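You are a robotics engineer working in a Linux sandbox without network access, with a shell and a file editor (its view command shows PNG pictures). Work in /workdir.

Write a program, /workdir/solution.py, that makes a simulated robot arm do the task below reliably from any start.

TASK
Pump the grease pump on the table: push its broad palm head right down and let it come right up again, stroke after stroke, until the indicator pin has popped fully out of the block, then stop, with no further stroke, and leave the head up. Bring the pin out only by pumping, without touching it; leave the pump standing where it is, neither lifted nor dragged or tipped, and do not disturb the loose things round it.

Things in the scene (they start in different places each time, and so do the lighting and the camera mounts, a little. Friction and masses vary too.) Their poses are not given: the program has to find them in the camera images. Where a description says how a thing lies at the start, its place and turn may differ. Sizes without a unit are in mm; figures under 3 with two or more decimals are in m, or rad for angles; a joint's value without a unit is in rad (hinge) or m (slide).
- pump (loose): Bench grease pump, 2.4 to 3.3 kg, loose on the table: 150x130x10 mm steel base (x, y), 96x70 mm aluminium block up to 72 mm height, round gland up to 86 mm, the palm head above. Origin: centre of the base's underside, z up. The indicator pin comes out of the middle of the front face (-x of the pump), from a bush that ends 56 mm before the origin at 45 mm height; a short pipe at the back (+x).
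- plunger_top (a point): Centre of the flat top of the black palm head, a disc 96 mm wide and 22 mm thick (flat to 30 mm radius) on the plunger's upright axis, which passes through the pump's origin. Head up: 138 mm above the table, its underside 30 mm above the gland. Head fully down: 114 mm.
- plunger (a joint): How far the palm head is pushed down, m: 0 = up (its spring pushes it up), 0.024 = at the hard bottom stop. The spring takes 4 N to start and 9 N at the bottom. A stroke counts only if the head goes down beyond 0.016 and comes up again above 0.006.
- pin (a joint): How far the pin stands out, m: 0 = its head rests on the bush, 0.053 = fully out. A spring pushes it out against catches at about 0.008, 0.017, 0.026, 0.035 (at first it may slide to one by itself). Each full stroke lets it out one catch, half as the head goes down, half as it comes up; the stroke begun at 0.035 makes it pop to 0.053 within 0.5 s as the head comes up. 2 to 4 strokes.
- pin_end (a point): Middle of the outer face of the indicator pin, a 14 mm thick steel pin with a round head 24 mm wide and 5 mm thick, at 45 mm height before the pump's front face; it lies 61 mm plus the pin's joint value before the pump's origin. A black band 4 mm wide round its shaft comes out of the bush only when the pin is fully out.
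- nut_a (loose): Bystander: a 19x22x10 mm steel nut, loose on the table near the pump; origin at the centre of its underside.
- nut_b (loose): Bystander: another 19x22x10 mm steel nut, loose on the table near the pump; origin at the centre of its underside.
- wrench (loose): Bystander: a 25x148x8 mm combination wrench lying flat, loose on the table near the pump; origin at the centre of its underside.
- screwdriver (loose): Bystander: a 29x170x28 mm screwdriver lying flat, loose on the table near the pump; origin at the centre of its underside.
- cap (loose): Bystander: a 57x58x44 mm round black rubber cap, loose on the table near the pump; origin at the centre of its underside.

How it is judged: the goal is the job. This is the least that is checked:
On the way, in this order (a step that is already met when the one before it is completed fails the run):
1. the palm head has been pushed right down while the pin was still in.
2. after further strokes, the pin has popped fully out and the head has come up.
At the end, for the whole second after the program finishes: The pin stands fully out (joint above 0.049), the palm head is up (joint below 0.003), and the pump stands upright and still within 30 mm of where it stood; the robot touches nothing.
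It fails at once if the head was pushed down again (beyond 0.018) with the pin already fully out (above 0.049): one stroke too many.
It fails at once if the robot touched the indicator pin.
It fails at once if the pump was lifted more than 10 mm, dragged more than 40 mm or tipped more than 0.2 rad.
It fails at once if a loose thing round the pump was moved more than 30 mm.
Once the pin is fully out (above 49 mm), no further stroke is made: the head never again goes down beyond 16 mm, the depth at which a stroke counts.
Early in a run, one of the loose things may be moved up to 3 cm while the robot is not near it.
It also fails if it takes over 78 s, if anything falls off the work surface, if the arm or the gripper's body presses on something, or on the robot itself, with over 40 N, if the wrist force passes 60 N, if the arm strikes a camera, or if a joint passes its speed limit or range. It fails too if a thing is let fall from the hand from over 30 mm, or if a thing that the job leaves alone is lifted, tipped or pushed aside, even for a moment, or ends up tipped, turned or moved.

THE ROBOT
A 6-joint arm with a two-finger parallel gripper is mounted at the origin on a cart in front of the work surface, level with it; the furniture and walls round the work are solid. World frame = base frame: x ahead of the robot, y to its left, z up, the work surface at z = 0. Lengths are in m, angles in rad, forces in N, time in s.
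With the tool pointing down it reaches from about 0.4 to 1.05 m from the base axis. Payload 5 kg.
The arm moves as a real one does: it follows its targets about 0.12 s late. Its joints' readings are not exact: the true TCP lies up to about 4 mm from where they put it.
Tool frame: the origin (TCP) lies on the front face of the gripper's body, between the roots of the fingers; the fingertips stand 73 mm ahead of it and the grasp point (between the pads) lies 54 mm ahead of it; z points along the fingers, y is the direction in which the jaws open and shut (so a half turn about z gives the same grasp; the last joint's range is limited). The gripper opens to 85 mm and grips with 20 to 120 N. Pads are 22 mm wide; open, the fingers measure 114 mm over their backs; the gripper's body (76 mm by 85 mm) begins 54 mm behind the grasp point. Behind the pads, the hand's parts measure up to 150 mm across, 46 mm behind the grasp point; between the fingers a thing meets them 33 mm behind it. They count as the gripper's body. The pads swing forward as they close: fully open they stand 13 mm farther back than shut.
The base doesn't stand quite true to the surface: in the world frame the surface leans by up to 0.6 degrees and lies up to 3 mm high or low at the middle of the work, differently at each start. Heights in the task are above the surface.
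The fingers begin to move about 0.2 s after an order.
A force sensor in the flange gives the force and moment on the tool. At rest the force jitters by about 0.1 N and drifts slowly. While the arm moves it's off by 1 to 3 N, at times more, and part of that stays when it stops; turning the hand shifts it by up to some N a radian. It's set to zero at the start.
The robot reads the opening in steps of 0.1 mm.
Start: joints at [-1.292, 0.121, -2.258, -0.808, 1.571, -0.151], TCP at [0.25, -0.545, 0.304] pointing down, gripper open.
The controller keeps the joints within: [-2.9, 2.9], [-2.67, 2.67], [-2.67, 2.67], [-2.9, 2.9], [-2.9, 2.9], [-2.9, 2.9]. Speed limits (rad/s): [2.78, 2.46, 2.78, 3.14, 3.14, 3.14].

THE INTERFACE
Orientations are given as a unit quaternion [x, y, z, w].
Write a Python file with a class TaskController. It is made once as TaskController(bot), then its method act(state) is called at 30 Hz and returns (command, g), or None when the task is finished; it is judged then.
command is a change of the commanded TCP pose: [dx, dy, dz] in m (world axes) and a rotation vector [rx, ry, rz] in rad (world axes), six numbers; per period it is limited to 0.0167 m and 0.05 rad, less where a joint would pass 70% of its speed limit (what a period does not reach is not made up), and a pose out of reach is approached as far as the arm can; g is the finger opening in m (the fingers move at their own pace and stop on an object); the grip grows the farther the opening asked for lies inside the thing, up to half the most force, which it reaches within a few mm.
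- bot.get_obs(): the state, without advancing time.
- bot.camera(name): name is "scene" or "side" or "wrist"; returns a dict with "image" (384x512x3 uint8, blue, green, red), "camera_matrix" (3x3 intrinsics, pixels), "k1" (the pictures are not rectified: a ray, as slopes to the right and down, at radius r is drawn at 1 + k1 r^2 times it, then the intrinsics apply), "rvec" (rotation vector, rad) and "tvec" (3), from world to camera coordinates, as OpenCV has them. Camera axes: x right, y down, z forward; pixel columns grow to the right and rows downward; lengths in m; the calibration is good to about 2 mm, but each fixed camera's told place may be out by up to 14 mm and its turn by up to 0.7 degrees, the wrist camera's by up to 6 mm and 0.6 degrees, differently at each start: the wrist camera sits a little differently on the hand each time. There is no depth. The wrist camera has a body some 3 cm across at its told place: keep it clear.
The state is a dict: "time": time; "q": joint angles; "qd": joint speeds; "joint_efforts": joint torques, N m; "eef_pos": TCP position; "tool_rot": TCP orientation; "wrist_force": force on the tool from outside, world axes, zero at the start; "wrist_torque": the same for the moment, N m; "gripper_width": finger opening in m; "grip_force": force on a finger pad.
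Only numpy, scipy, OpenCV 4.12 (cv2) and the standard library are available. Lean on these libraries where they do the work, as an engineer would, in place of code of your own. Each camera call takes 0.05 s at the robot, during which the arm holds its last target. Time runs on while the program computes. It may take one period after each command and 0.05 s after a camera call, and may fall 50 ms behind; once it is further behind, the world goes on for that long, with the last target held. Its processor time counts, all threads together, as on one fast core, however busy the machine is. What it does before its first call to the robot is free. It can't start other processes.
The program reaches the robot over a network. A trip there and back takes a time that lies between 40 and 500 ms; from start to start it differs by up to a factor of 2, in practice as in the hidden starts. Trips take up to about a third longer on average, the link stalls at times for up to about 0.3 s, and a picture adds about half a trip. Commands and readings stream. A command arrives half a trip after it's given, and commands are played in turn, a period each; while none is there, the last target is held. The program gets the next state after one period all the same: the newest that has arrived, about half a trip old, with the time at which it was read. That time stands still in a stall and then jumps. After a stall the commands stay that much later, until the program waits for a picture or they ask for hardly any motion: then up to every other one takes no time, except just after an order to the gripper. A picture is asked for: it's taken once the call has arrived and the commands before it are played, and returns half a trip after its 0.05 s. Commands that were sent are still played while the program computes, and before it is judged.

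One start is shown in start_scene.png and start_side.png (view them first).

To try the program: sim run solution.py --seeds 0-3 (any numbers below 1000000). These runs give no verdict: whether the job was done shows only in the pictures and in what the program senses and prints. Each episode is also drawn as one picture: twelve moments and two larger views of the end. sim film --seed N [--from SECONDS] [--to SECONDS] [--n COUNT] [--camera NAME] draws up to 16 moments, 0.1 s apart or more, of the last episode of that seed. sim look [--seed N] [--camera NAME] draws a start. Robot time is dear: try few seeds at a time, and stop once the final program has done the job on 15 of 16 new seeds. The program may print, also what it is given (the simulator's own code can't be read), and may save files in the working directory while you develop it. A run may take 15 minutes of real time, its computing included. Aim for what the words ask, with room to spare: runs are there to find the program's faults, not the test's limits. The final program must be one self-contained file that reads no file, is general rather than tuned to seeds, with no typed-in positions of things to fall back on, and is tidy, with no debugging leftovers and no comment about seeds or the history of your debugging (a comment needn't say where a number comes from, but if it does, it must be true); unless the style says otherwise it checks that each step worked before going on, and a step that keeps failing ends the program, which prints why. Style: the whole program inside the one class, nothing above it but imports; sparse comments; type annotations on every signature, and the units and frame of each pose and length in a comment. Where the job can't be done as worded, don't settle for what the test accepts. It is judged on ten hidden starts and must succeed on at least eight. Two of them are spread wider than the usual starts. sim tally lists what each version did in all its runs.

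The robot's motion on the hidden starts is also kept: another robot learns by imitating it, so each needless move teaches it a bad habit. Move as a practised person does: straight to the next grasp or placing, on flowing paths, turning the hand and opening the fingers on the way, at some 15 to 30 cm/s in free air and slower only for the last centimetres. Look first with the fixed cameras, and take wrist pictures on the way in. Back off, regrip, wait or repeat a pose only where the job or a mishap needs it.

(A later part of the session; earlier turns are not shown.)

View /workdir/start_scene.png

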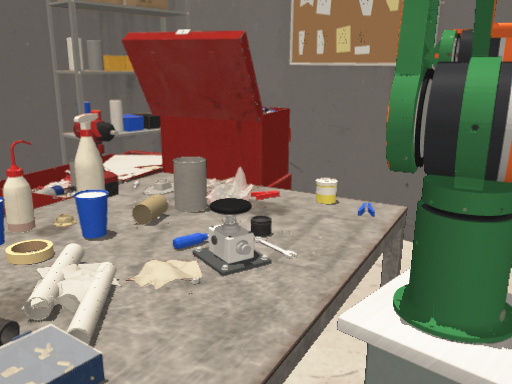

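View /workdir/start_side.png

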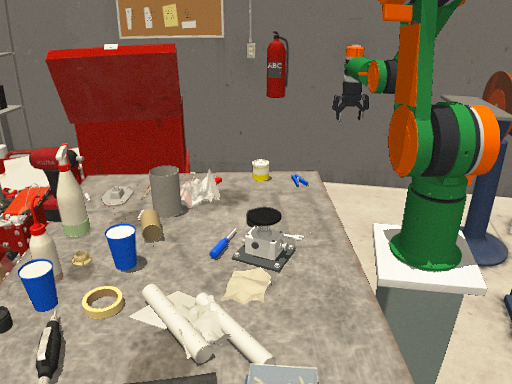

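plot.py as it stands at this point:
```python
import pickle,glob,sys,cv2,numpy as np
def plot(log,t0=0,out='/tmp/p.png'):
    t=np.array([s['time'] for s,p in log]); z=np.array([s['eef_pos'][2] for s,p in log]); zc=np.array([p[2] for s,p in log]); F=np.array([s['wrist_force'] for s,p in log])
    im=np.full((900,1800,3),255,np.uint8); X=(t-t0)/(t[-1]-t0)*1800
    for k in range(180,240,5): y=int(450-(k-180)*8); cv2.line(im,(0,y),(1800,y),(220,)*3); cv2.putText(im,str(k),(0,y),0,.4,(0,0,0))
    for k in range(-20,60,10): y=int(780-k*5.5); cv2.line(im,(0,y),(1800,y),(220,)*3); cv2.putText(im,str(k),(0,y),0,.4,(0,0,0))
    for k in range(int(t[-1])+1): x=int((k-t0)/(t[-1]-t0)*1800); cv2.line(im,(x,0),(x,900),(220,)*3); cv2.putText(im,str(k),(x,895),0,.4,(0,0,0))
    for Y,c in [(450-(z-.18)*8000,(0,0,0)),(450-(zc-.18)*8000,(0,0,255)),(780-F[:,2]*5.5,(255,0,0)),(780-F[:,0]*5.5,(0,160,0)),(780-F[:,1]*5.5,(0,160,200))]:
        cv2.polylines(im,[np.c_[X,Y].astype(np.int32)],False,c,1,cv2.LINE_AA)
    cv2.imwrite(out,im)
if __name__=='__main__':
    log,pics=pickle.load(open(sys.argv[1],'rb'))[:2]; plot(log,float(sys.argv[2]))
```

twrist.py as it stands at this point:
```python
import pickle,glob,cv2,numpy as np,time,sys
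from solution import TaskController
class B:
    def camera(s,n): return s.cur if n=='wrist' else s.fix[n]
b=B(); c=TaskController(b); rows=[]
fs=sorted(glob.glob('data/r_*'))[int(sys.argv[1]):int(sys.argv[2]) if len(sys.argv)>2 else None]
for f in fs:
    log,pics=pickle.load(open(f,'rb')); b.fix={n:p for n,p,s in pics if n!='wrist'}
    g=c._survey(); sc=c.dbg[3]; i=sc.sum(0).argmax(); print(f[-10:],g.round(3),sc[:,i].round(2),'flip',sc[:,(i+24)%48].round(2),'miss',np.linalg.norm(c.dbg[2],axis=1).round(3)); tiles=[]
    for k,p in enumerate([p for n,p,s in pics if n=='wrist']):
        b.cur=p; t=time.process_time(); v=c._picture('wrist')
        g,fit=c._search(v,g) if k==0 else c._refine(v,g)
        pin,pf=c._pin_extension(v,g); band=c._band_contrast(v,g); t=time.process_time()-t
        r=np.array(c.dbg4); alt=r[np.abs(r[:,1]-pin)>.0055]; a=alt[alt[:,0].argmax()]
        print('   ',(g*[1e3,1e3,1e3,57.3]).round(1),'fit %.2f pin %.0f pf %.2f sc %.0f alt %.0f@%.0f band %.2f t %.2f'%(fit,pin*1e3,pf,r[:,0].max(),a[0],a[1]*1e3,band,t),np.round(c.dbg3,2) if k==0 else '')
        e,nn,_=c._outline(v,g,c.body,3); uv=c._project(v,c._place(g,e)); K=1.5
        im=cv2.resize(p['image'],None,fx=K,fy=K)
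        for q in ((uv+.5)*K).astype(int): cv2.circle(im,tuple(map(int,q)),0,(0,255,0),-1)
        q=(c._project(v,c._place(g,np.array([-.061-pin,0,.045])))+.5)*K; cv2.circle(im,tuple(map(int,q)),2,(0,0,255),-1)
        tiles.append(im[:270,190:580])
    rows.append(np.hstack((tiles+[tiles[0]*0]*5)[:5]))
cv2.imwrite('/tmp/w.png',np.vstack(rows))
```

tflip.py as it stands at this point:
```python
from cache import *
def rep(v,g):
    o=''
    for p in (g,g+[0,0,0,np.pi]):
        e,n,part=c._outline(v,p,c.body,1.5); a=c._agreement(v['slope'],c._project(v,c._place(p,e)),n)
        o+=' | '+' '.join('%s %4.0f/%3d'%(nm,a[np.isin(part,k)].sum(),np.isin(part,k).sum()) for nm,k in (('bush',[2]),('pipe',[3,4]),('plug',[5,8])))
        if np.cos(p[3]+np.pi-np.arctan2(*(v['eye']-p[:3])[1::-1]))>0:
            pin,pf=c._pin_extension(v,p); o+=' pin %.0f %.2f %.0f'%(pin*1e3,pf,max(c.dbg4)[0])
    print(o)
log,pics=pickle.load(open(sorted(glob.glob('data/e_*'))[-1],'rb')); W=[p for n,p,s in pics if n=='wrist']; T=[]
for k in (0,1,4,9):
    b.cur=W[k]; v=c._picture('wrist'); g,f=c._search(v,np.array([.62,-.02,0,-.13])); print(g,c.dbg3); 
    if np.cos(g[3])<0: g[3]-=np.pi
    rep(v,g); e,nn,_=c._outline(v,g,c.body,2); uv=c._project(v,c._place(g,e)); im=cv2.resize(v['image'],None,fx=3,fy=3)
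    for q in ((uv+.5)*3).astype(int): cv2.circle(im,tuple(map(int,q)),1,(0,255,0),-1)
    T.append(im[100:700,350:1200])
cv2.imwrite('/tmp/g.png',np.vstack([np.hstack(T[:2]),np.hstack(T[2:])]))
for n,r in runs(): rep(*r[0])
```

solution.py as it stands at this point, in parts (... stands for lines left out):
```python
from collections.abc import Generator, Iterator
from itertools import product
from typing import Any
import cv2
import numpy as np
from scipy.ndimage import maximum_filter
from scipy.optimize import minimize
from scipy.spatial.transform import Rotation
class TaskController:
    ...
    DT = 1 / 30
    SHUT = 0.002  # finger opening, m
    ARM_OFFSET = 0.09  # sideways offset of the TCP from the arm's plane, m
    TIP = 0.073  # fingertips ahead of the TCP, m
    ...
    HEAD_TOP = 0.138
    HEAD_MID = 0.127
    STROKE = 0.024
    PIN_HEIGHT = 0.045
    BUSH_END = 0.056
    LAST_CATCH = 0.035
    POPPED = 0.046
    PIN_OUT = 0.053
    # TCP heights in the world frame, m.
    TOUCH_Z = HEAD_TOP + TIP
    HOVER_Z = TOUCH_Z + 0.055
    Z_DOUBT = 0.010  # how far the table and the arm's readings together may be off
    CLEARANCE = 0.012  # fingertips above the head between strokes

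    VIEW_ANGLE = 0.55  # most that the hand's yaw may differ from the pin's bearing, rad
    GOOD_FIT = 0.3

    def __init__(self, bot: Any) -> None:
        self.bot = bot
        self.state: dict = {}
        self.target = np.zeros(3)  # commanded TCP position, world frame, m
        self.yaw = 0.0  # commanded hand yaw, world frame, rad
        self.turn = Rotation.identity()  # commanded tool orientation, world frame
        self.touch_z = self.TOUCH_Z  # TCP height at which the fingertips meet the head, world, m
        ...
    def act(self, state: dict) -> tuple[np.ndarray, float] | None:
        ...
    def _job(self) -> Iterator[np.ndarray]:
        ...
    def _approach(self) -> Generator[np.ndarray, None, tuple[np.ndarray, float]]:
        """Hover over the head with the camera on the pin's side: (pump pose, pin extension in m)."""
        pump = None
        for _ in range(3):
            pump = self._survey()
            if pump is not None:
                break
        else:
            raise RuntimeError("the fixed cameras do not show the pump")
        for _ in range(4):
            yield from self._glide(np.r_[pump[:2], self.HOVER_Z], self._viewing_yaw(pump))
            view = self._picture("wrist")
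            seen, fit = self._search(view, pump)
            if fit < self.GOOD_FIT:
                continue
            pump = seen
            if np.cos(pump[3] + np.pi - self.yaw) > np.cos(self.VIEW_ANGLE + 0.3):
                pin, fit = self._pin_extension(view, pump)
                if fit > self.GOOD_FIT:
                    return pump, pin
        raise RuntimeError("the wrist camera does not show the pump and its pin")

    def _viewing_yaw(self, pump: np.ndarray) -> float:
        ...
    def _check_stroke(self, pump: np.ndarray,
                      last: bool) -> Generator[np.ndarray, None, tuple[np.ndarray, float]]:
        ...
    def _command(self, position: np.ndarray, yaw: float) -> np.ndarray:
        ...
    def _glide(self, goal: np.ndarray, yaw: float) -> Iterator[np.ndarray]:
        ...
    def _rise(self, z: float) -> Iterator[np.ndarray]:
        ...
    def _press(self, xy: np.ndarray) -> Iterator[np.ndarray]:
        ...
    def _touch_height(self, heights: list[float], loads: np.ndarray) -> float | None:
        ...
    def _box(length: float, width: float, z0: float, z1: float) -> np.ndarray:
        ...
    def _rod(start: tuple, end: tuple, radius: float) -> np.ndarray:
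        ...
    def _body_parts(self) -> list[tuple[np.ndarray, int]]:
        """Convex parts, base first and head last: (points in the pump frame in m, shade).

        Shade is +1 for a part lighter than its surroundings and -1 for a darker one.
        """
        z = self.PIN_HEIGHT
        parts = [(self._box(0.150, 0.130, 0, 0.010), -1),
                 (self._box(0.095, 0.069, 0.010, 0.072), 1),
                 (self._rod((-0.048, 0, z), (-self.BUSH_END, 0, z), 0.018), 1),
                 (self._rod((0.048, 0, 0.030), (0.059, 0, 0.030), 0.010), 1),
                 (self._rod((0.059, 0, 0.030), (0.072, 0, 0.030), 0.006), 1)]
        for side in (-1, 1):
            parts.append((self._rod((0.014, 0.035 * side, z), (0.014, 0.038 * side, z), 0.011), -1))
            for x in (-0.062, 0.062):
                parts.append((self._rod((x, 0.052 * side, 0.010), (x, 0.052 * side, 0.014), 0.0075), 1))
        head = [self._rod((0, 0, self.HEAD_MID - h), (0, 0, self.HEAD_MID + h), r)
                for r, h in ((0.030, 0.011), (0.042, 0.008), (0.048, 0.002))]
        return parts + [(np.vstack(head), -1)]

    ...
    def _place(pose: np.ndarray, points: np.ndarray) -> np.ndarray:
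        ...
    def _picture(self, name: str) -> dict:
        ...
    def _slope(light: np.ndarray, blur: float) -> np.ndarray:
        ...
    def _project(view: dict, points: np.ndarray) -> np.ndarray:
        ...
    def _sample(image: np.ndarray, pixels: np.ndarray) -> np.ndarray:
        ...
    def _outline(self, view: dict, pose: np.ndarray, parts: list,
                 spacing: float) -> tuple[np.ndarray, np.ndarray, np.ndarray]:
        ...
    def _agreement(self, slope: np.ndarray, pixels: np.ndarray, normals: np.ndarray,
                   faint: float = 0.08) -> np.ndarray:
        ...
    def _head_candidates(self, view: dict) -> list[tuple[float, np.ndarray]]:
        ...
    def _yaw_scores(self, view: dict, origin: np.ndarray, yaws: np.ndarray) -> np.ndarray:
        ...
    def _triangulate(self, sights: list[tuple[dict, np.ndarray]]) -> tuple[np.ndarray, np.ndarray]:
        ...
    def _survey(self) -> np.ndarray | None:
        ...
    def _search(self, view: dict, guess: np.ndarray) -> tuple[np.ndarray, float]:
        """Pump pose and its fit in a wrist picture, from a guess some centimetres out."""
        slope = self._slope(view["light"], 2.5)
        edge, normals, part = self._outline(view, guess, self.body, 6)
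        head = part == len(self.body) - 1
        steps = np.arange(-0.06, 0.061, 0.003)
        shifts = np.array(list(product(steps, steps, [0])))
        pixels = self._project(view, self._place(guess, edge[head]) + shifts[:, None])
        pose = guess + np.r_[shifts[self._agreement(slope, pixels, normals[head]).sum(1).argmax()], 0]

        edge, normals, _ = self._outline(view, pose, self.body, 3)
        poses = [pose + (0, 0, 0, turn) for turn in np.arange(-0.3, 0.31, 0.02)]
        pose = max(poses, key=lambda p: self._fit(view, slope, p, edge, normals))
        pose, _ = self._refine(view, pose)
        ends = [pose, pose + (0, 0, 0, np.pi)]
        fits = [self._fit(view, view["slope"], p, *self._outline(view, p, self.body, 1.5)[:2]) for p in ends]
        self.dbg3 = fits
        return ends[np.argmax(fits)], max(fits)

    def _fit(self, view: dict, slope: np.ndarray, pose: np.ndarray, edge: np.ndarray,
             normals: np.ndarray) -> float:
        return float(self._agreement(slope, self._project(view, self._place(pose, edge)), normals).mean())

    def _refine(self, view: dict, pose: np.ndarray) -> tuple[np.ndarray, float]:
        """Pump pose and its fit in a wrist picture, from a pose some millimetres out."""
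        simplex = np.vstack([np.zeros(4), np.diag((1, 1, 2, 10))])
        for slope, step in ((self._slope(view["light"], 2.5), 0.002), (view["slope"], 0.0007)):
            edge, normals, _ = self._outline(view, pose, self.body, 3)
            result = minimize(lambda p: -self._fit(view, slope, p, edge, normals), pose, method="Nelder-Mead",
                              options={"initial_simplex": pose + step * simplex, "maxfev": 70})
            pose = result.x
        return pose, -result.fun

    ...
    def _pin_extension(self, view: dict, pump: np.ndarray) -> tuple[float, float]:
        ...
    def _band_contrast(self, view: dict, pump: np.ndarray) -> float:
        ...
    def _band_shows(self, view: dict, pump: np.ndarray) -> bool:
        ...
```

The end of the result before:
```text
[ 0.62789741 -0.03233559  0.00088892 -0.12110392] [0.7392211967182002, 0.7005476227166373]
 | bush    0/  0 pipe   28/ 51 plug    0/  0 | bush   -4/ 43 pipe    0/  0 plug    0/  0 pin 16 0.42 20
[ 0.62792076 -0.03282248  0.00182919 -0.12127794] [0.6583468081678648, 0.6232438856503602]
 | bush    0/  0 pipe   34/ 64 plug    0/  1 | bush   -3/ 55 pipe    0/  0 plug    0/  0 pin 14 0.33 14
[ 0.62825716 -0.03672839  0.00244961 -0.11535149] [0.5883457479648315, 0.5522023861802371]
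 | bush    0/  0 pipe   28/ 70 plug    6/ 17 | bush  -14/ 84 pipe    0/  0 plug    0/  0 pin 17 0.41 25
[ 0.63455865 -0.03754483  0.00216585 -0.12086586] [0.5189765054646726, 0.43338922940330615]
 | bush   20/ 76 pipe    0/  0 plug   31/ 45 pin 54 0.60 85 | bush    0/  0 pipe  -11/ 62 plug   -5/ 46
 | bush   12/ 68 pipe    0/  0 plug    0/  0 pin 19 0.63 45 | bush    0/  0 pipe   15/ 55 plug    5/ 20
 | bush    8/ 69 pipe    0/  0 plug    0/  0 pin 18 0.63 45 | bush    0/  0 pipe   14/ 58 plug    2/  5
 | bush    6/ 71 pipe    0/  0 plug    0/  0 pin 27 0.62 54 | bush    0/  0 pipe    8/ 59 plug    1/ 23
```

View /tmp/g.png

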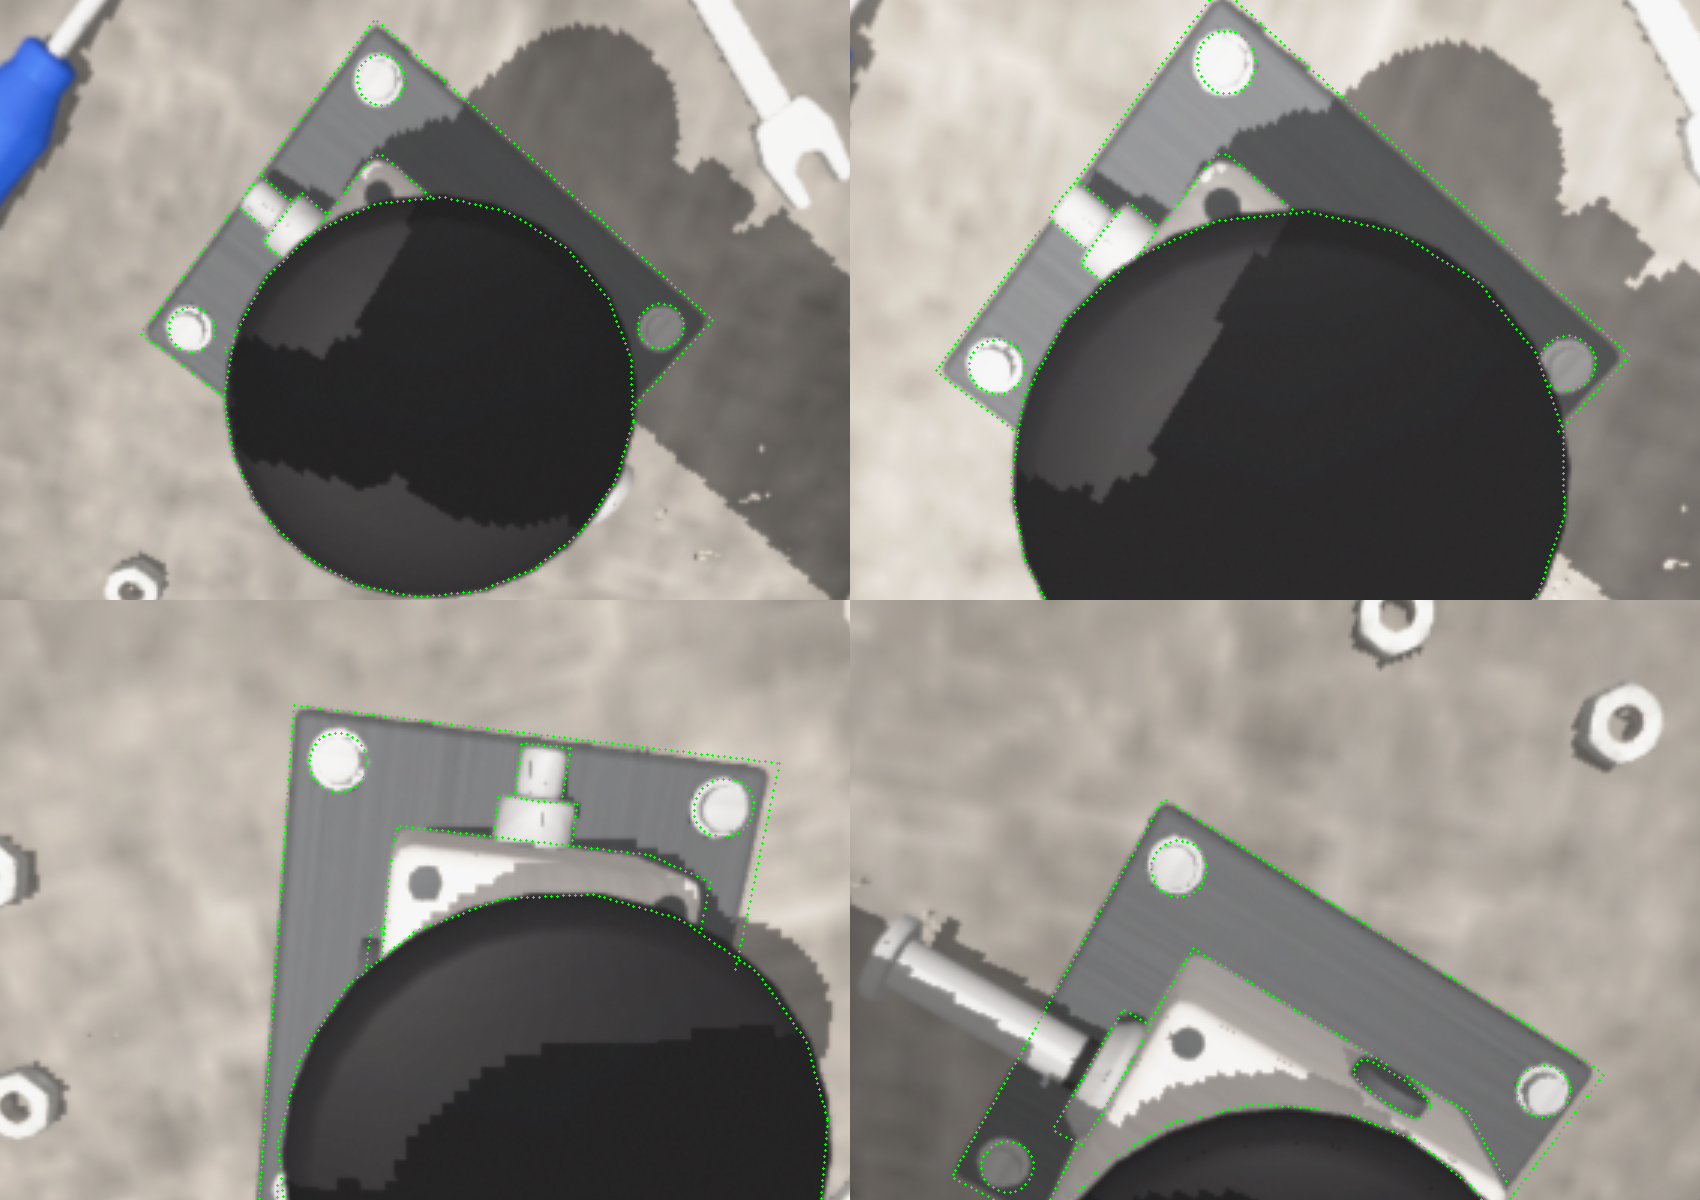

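```bash
cd /workdir; python3 - <<'E'
s=open('solution.py').read()
a=s.index("        pose, _ = self._refine(view, pose)\n"); b=s.index("    def _fit(")
s=s[:a]+"        return self._refine(view, pose)\n\n"+s[b:]
a=s.index("            if np.cos(pump[3] + np.pi - self.yaw)"); b=s.index('        raise RuntimeError("the wrist camera')
s=s[:a]+'''            pin, fit = self._pin_extension(view, pump)
            if fit + self._part_fit(view, pump, self.BUSH) < 0.15 + self._part_fit(view, pump + half_turn, self.PIPE):
                pump = pump + half_turn
            elif fit > self.GOOD_FIT:
                return pump, pin
'''+s[b:]
s=s.replace('''        for _ in range(4):
            yield from self._glide(np.r_[pump''','''        half_turn = (0, 0, 0, np.pi)
        for _ in range(4):
            yield from self._glide(np.r_[pump''')
s=s.replace('''    def _refine(''','''    def _part_fit(self, view: dict, pose: np.ndarray, indices: tuple[int, ...]) -> float:
        edge, normals, part = self._outline(view, pose, self.body, 1.5)
        keep = np.isin(part, indices)
        return self._fit(view, view["slope"], pose, edge[keep], normals[keep]) if keep.any() else 0.0

    def _refine(''')
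s=s.replace("    GOOD_FIT = 0.3\n","    GOOD_FIT = 0.3\n    BUSH, PIPE, HEAD = (2,), (3, 4), (11,)  # indices into the model's parts\n")
s=s.replace("""                 (self._rod((-0.048, 0, z), (-self.BUSH_END, 0, z), 0.018), 1),
""","""                 (np.vstack([self._rod((-0.048, 0, z), (-0.051, 0, z), 0.0165),
                             self._rod((-0.051, 0, z), (-0.055, 0, z), 0.013)]), 1),
""")
s=s.replace("head = part == len(self.body) - 1","head = np.isin(part, self.HEAD)")
open('solution.py','w').write(s)
t=open('twrist.py').read()
t=t.replace("np.round(c.dbg3,2) if k==0 else ''","'head %.2f'%c._part_fit(v,g,c.HEAD),'bush %.2f pipe %.2f'%(c._part_fit(v,g,c.BUSH),c._part_fit(v,g+[0,0,0,np.pi],c.PIPE)) if k==0 else ''")
open('twrist.py','w').write(t)
E
sed -i 's/print(g,c.dbg3); //' tflip.py; python3 tflip.py; cat solution.py wrap.py > dev.py; sim run dev.py --seeds 27-31; export OMP_NUM_THREADS=1 OPENBLAS_NUM_THREADS=1; python3 twrist.py 3; python3 plot.py $(ls data/r_*|tail -1) 3
```

View /tmp/w.png

View /tmp/p.png

```text
 | bush    0/  0 pipe   28/ 51 plug    0/  0 | bush   -4/ 34 pipe    0/  0 plug    0/  0 pin 16 0.42 20
 | bush    0/  0 pipe   34/ 64 plug    0/  1 | bush   -4/ 43 pipe    0/  0 plug    0/  0 pin 14 0.33 14
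 | bush    0/  0 pipe   28/ 70 plug    6/ 17 | bush  -13/ 72 pipe    0/  0 plug    0/  0 pin 17 0.41 25
 | bush   31/ 66 pipe    0/  0 plug   31/ 45 pin 54 0.60 86 | bush    0/  0 pipe  -12/ 62 plug   -6/ 46
 | bush   23/ 58 pipe    0/  0 plug    0/  0 pin 19 0.63 45 | bush    0/  0 pipe   15/ 55 plug    5/ 20
 | bush   25/ 60 pipe    0/  0 plug    0/  0 pin 18 0.63 45 | bush    0/  0 pipe   14/ 58 plug    2/  5
 | bush   20/ 61 pipe    0/  0 plug    0/  0 pin 27 0.62 54 | bush    0/  0 pipe    8/ 59 plug    1/ 23
seed 27: ran (11.38 s, 0.42 s of it while the program computed)
  peaks (forces smoothed over 0.04 s; joint_speed as a share of its limit): {'wrist_N': 34.24, 'joint_speed': 0.28}
  printed:
    Stroke 1: pin 36 mm out
    Stroke 2: pin 53 mm out
    Done: the pin is fully out and the head is up
    id 1799215426179147510 stop 0.18613327666105028 q6 0.688952289068233
seed 28: ran (15.04 s, 0.35 s of it while the program computed)
  peaks (forces smoothed over 0.04 s; joint_speed as a share of its limit): {'wrist_N': 31.33, 'joint_speed': 0.31}
  printed:
    Stroke 1: pin 18 mm out
    Stroke 2: pin 27 mm out
    Stroke 3: pin 37 mm out
    Stroke 4: pin 53 mm out
    Done: the pin is fully out and the head is up
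    id 1799215426138261752 stop 0.18764022415858606 q6 1.1869229979822562
seed 29: ran (11.48 s, 0.25 s of it while the program computed)
  peaks (forces smoothed over 0.04 s; joint_speed as a share of its limit): {'wrist_N': 29.95, 'joint_speed': 0.29}
  printed:
    Stroke 1: pin 37 mm out
    Stroke 2: pin 53 mm out
    Done: the pin is fully out and the head is up
    id 1799215426277389448 stop 0.1859885979991186 q6 -0.5765108994756644
seed 30: ran (13.97 s, 0.53 s of it while the program computed)
  peaks (forces smoothed over 0.04 s; joint_speed as a share of its limit): {'wrist_N': 18.34, 'joint_speed': 0.23}
  printed:
    Stroke 1: pin 27 mm out
    Stroke 2: pin 37 mm out
    Stroke 3: pin 53 mm out
    Done: the pin is fully out and the head is up
    id 1799215425899359817 stop 0.184477334927792 q6 -1.5557355799622563
seed 31: ran (13.28 s, 0.47 s of it while the program computed)
  peaks (forces smoothed over 0.04 s; joint_speed as a share of its limit): {'wrist_N': 29.87, 'joint_speed': 0.43}
  printed:
    Stroke 1: pin 27 mm out
    Stroke 2: pin 36 mm out
    Stroke 3: pin 53 mm out
    Done: the pin is fully out and the head is up
    id 1799215442332993078 stop 0.18485537033983274 q6 1.247903237705939
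seed 27 drawn, picture: /workdir/pics/film_12_27.png
seed 28 drawn, picture: /workdir/pics/film_12_28.png
seed 29 drawn, picture: /workdir/pics/film_12_29.png
seed 30 drawn, picture: /workdir/pics/film_12_30.png
seed 31 drawn, picture: /workdir/pics/film_12_31.png
5 run
359817.pkl [ 0.671 -0.091  0.    -1.309] [0.46 0.56] flip [0.33 0.55] miss [0.004 0.005]
    [648.3 -80.3  -4.5 -77. ] fit 0.66 pin 20 pf 0.67 sc 51 alt 19@14 band 0.05 t 0.08 head 0.76 bush 0.36 pipe 0.21
    [648.6 -80.8  -3.4 -77.1] fit 0.63 pin 27 pf 0.70 sc 73 alt 37@33 band 0.11 t 0.05 head 0.70 
    [648.7 -80.8  -3.2 -77.2] fit 0.63 pin 37 pf 0.68 sc 87 alt 49@30 band 0.10 t 0.05 head 0.70 
    [648.1 -80.3  -4.2 -77.1] fit 0.67 pin 54 pf 0.59 sc 76 alt 53@48 band 1.19 t 0.05 head 0.73 
261752.pkl [0.518 0.134 0.    2.094] [0.4  0.58] flip [0.37 0.52] miss [0.01  0.005]
    [528.7 117.5  -1.2 121.2] fit 0.68 pin 9 pf 0.78 sc 50 alt 24@17 band 0.02 t 0.08 head 0.72 bush 0.37 pipe 0.24
    [528.5 118.   -1.5 121.3] fit 0.59 pin 18 pf 0.67 sc 58 alt 25@24 band 0.12 t 0.05 head 0.59 
    [528.6 118.   -1.1 121.2] fit 0.58 pin 27 pf 0.67 sc 70 alt 48@21 band 0.12 t 0.06 head 0.59 
    [528.5 118.   -1.3 121.2] fit 0.58 pin 37 pf 0.70 sc 91 alt 62@31 band 0.13 t 0.07 head 0.58 
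    [528.3 117.3  -1.3 121.4] fit 0.66 pin 55 pf 0.68 sc 96 alt 69@47 band 1.29 t 0.05 head 0.67 
147510.pkl [ 0.543 -0.137  0.     1.833] [0.47 0.53] flip [0.35 0.5 ] miss [0.007 0.009]
    [ 554.5 -173.5   -3.4  105.2] fit 0.73 pin 29 pf 0.58 sc 55 alt 36@21 band 0.02 t 0.08 head 0.87 bush 0.39 pipe 0.27
    [ 554.7 -173.4   -3.1  105.1] fit 0.61 pin 36 pf 0.72 sc 92 alt 59@30 band 0.07 t 0.08 head 0.68 
    [ 553.8 -173.4   -3.5  105.1] fit 0.67 pin 54 pf 0.64 sc 86 alt 67@47 band 1.17 t 0.08 head 0.73 
389448.pkl [ 0.567 -0.091  0.    -2.356] [0.58 0.57] flip [0.4  0.39] miss [0.015 0.014]
    [ 564.3  -98.6    1.4 -130.9] fit 0.68 pin 28 pf 0.67 sc 61 alt 32@34 band 0.05 t 0.08 head 0.75 bush 0.21 pipe 0.20
    [ 564.2  -98.7    2.5 -130.9] fit 0.64 pin 37 pf 0.61 sc 74 alt 48@31 band 0.37 t 0.05 head 0.72 
    [ 563.9  -98.5    1.5 -131. ] fit 0.68 pin 53 pf 0.61 sc 80 alt 57@46 band 1.51 t 0.05 head 0.75 
993078.pkl [ 0.472 -0.122  0.     0.916] [0.5  0.54] flip [0.34 0.35] miss [0.007 0.009]
    [ 459.7 -112.5   -1.9   51. ] fit 0.64 pin 18 pf 0.70 sc 52 alt 24@24 band 0.13 t 0.11 head 0.70 bush 0.55 pipe 0.22
    [ 460.3 -112.4   -1.8   51. ] fit 0.59 pin 27 pf 0.70 sc 74 alt 48@33 band 0.13 t 0.08 head 0.61 
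    [ 460.3 -112.5   -2.    51. ] fit 0.58 pin 36 pf 0.69 sc 89 alt 57@42 band 0.11 t 0.08 head 0.60 
    [ 459.4 -112.4   -1.6   50.9] fit 0.66 pin 54 pf 0.67 sc 91 alt 66@46 band 1.33 t 0.07 head 0.71
```

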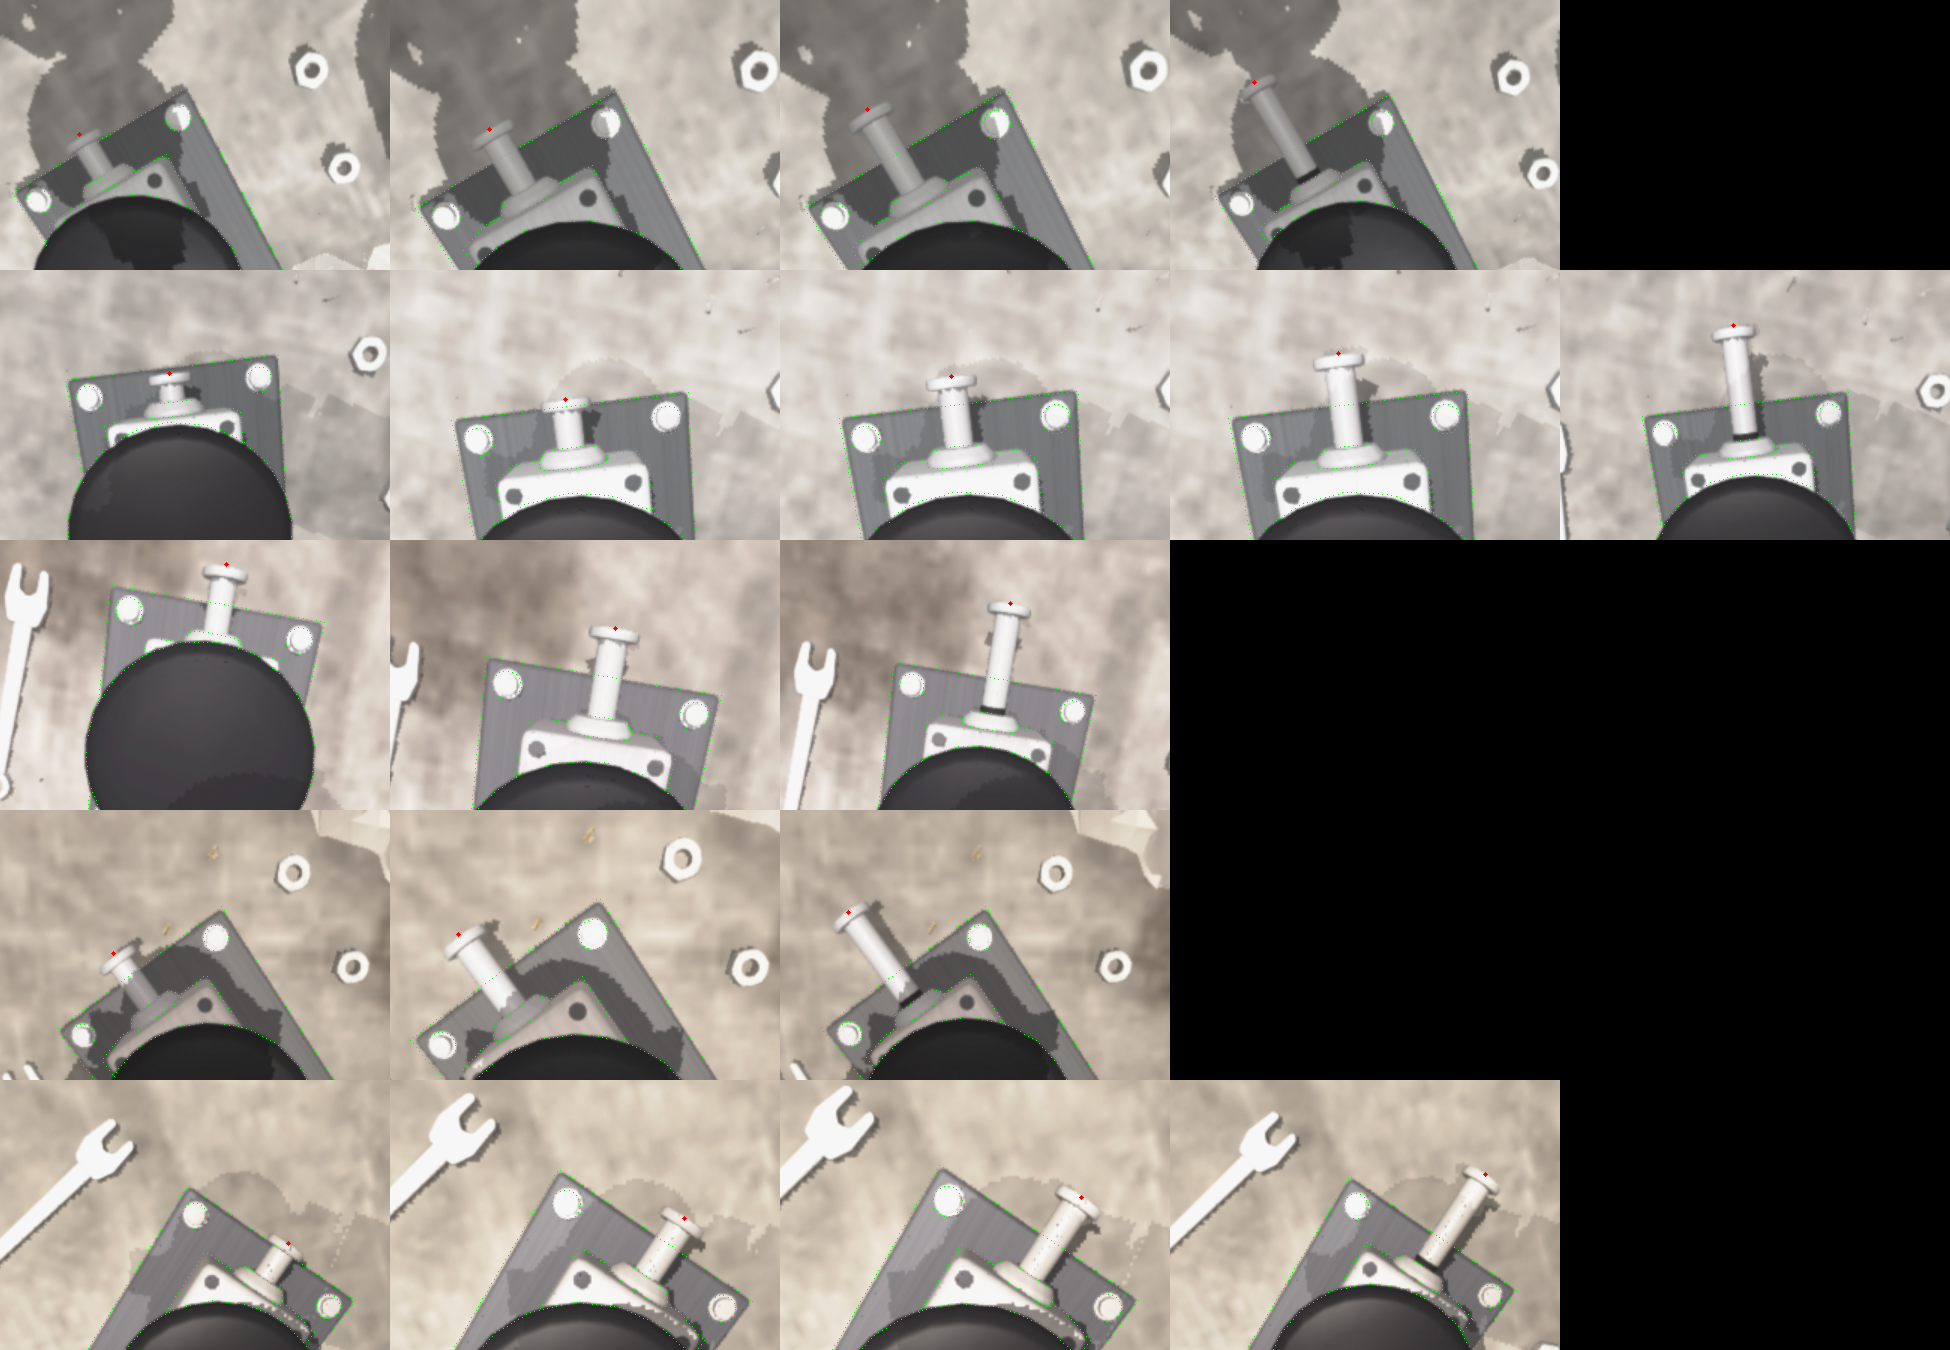

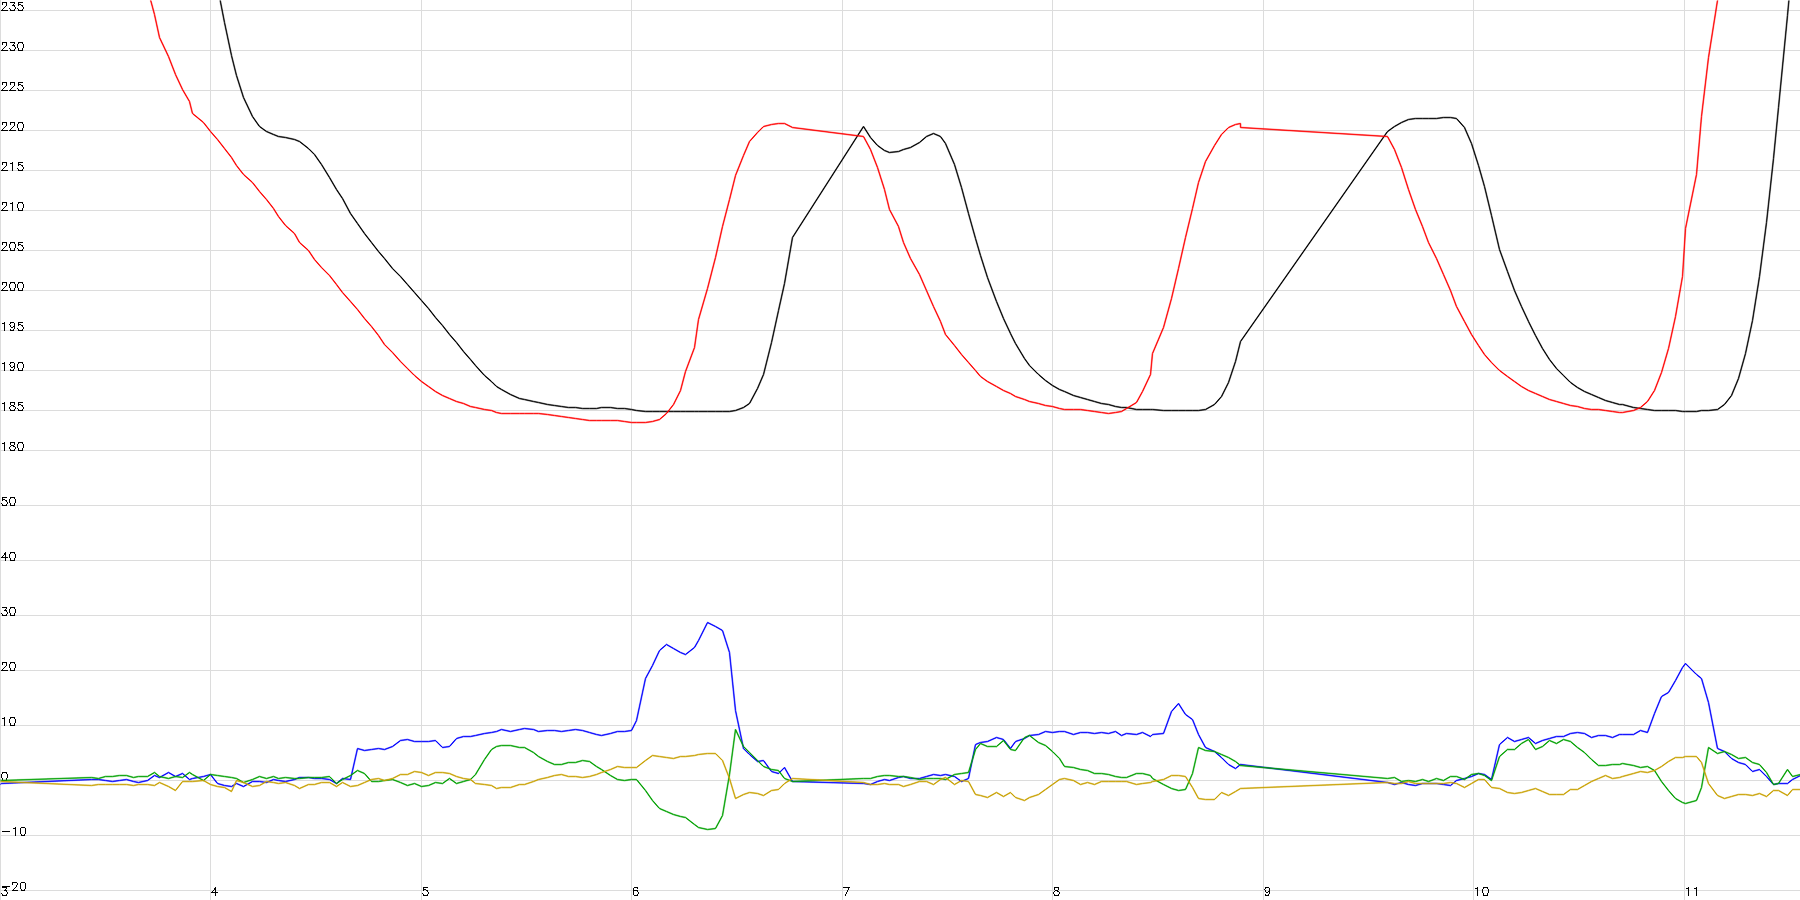

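```bash
cd /workdir; cat > peaks.py <<'E'
import pickle,glob,sys,numpy as np
from scipy.ndimage import label
for f in sorted(glob.glob('data/r_*'))[int(sys.argv[1]):]:
    log,pics=pickle.load(open(f,'rb')); z=np.array([s['eef_pos'][2] for s,p in log]); zc=np.array([p[2] for s,p in log]); F=np.array([s['wrist_force'][2] for s,p in log]); t=np.array([s['time'] for s,p in log])
    L,n=label(z<z.min()+.003); fr=z>.222
    print(f[-10:-4],'r %.2f'%np.hypot(*log[-1][0]['eef_pos'][:2]),'free Fz %.1f..%.1f'%(F[fr].min(),F[fr].max()),' | '.join('F %2.0f z %.1f cmd %.1f T %.1f'%(F[L==k].max(),z[L==k].min()*1e3,zc[L==k].min()*1e3,np.ptp(t[L==k])) for k in range(1,n+1)))
E
python3 peaks.py 0
```

View /workdir/pics/film_12_31.png

```text
196150 r 0.61 free Fz -1.6..2.4 F 26 z 183.5 cmd 182.4 T 1.5 | F 29 z 183.4 cmd 183.7 T 0.6
411161 r 0.61 free Fz -2.6..1.7 F 21 z 186.8 cmd 185.4 T 2.9 | F 19 z 186.9 cmd 187.0 T 0.6 | F 17 z 186.9 cmd 187.1 T 0.6
576859 r 0.67 free Fz -2.5..1.9 F 23 z 185.6 cmd 184.4 T 1.6
359817 r 0.65 free Fz -1.9..2.6 F 18 z 184.4 cmd 182.6 T 1.9 | F 17 z 184.4 cmd 184.4 T 0.7 | F 14 z 184.5 cmd 184.3 T 0.7
261752 r 0.54 free Fz -1.3..2.3 F 21 z 187.6 cmd 186.2 T 1.1 | F 27 z 187.5 cmd 187.7 T 0.6 | F 31 z 187.5 cmd 187.9 T 0.6 | F 31 z 187.5 cmd 187.9 T 0.6
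147510 r 0.58 free Fz -1.7..2.0 F 33 z 185.9 cmd 184.6 T 1.1 | F 13 z 186.1 cmd 185.8 T 0.8
389448 r 0.57 free Fz -2.7..2.2 F 27 z 185.8 cmd 184.5 T 1.2 | F 22 z 185.9 cmd 186.0 T 0.9
993078 r 0.47 free Fz -2.0..1.7 F 29 z 184.8 cmd 183.4 T 1.2 | F 14 z 184.9 cmd 184.6 T 0.8 | F 21 z 184.9 cmd 184.7 T 0.7
```

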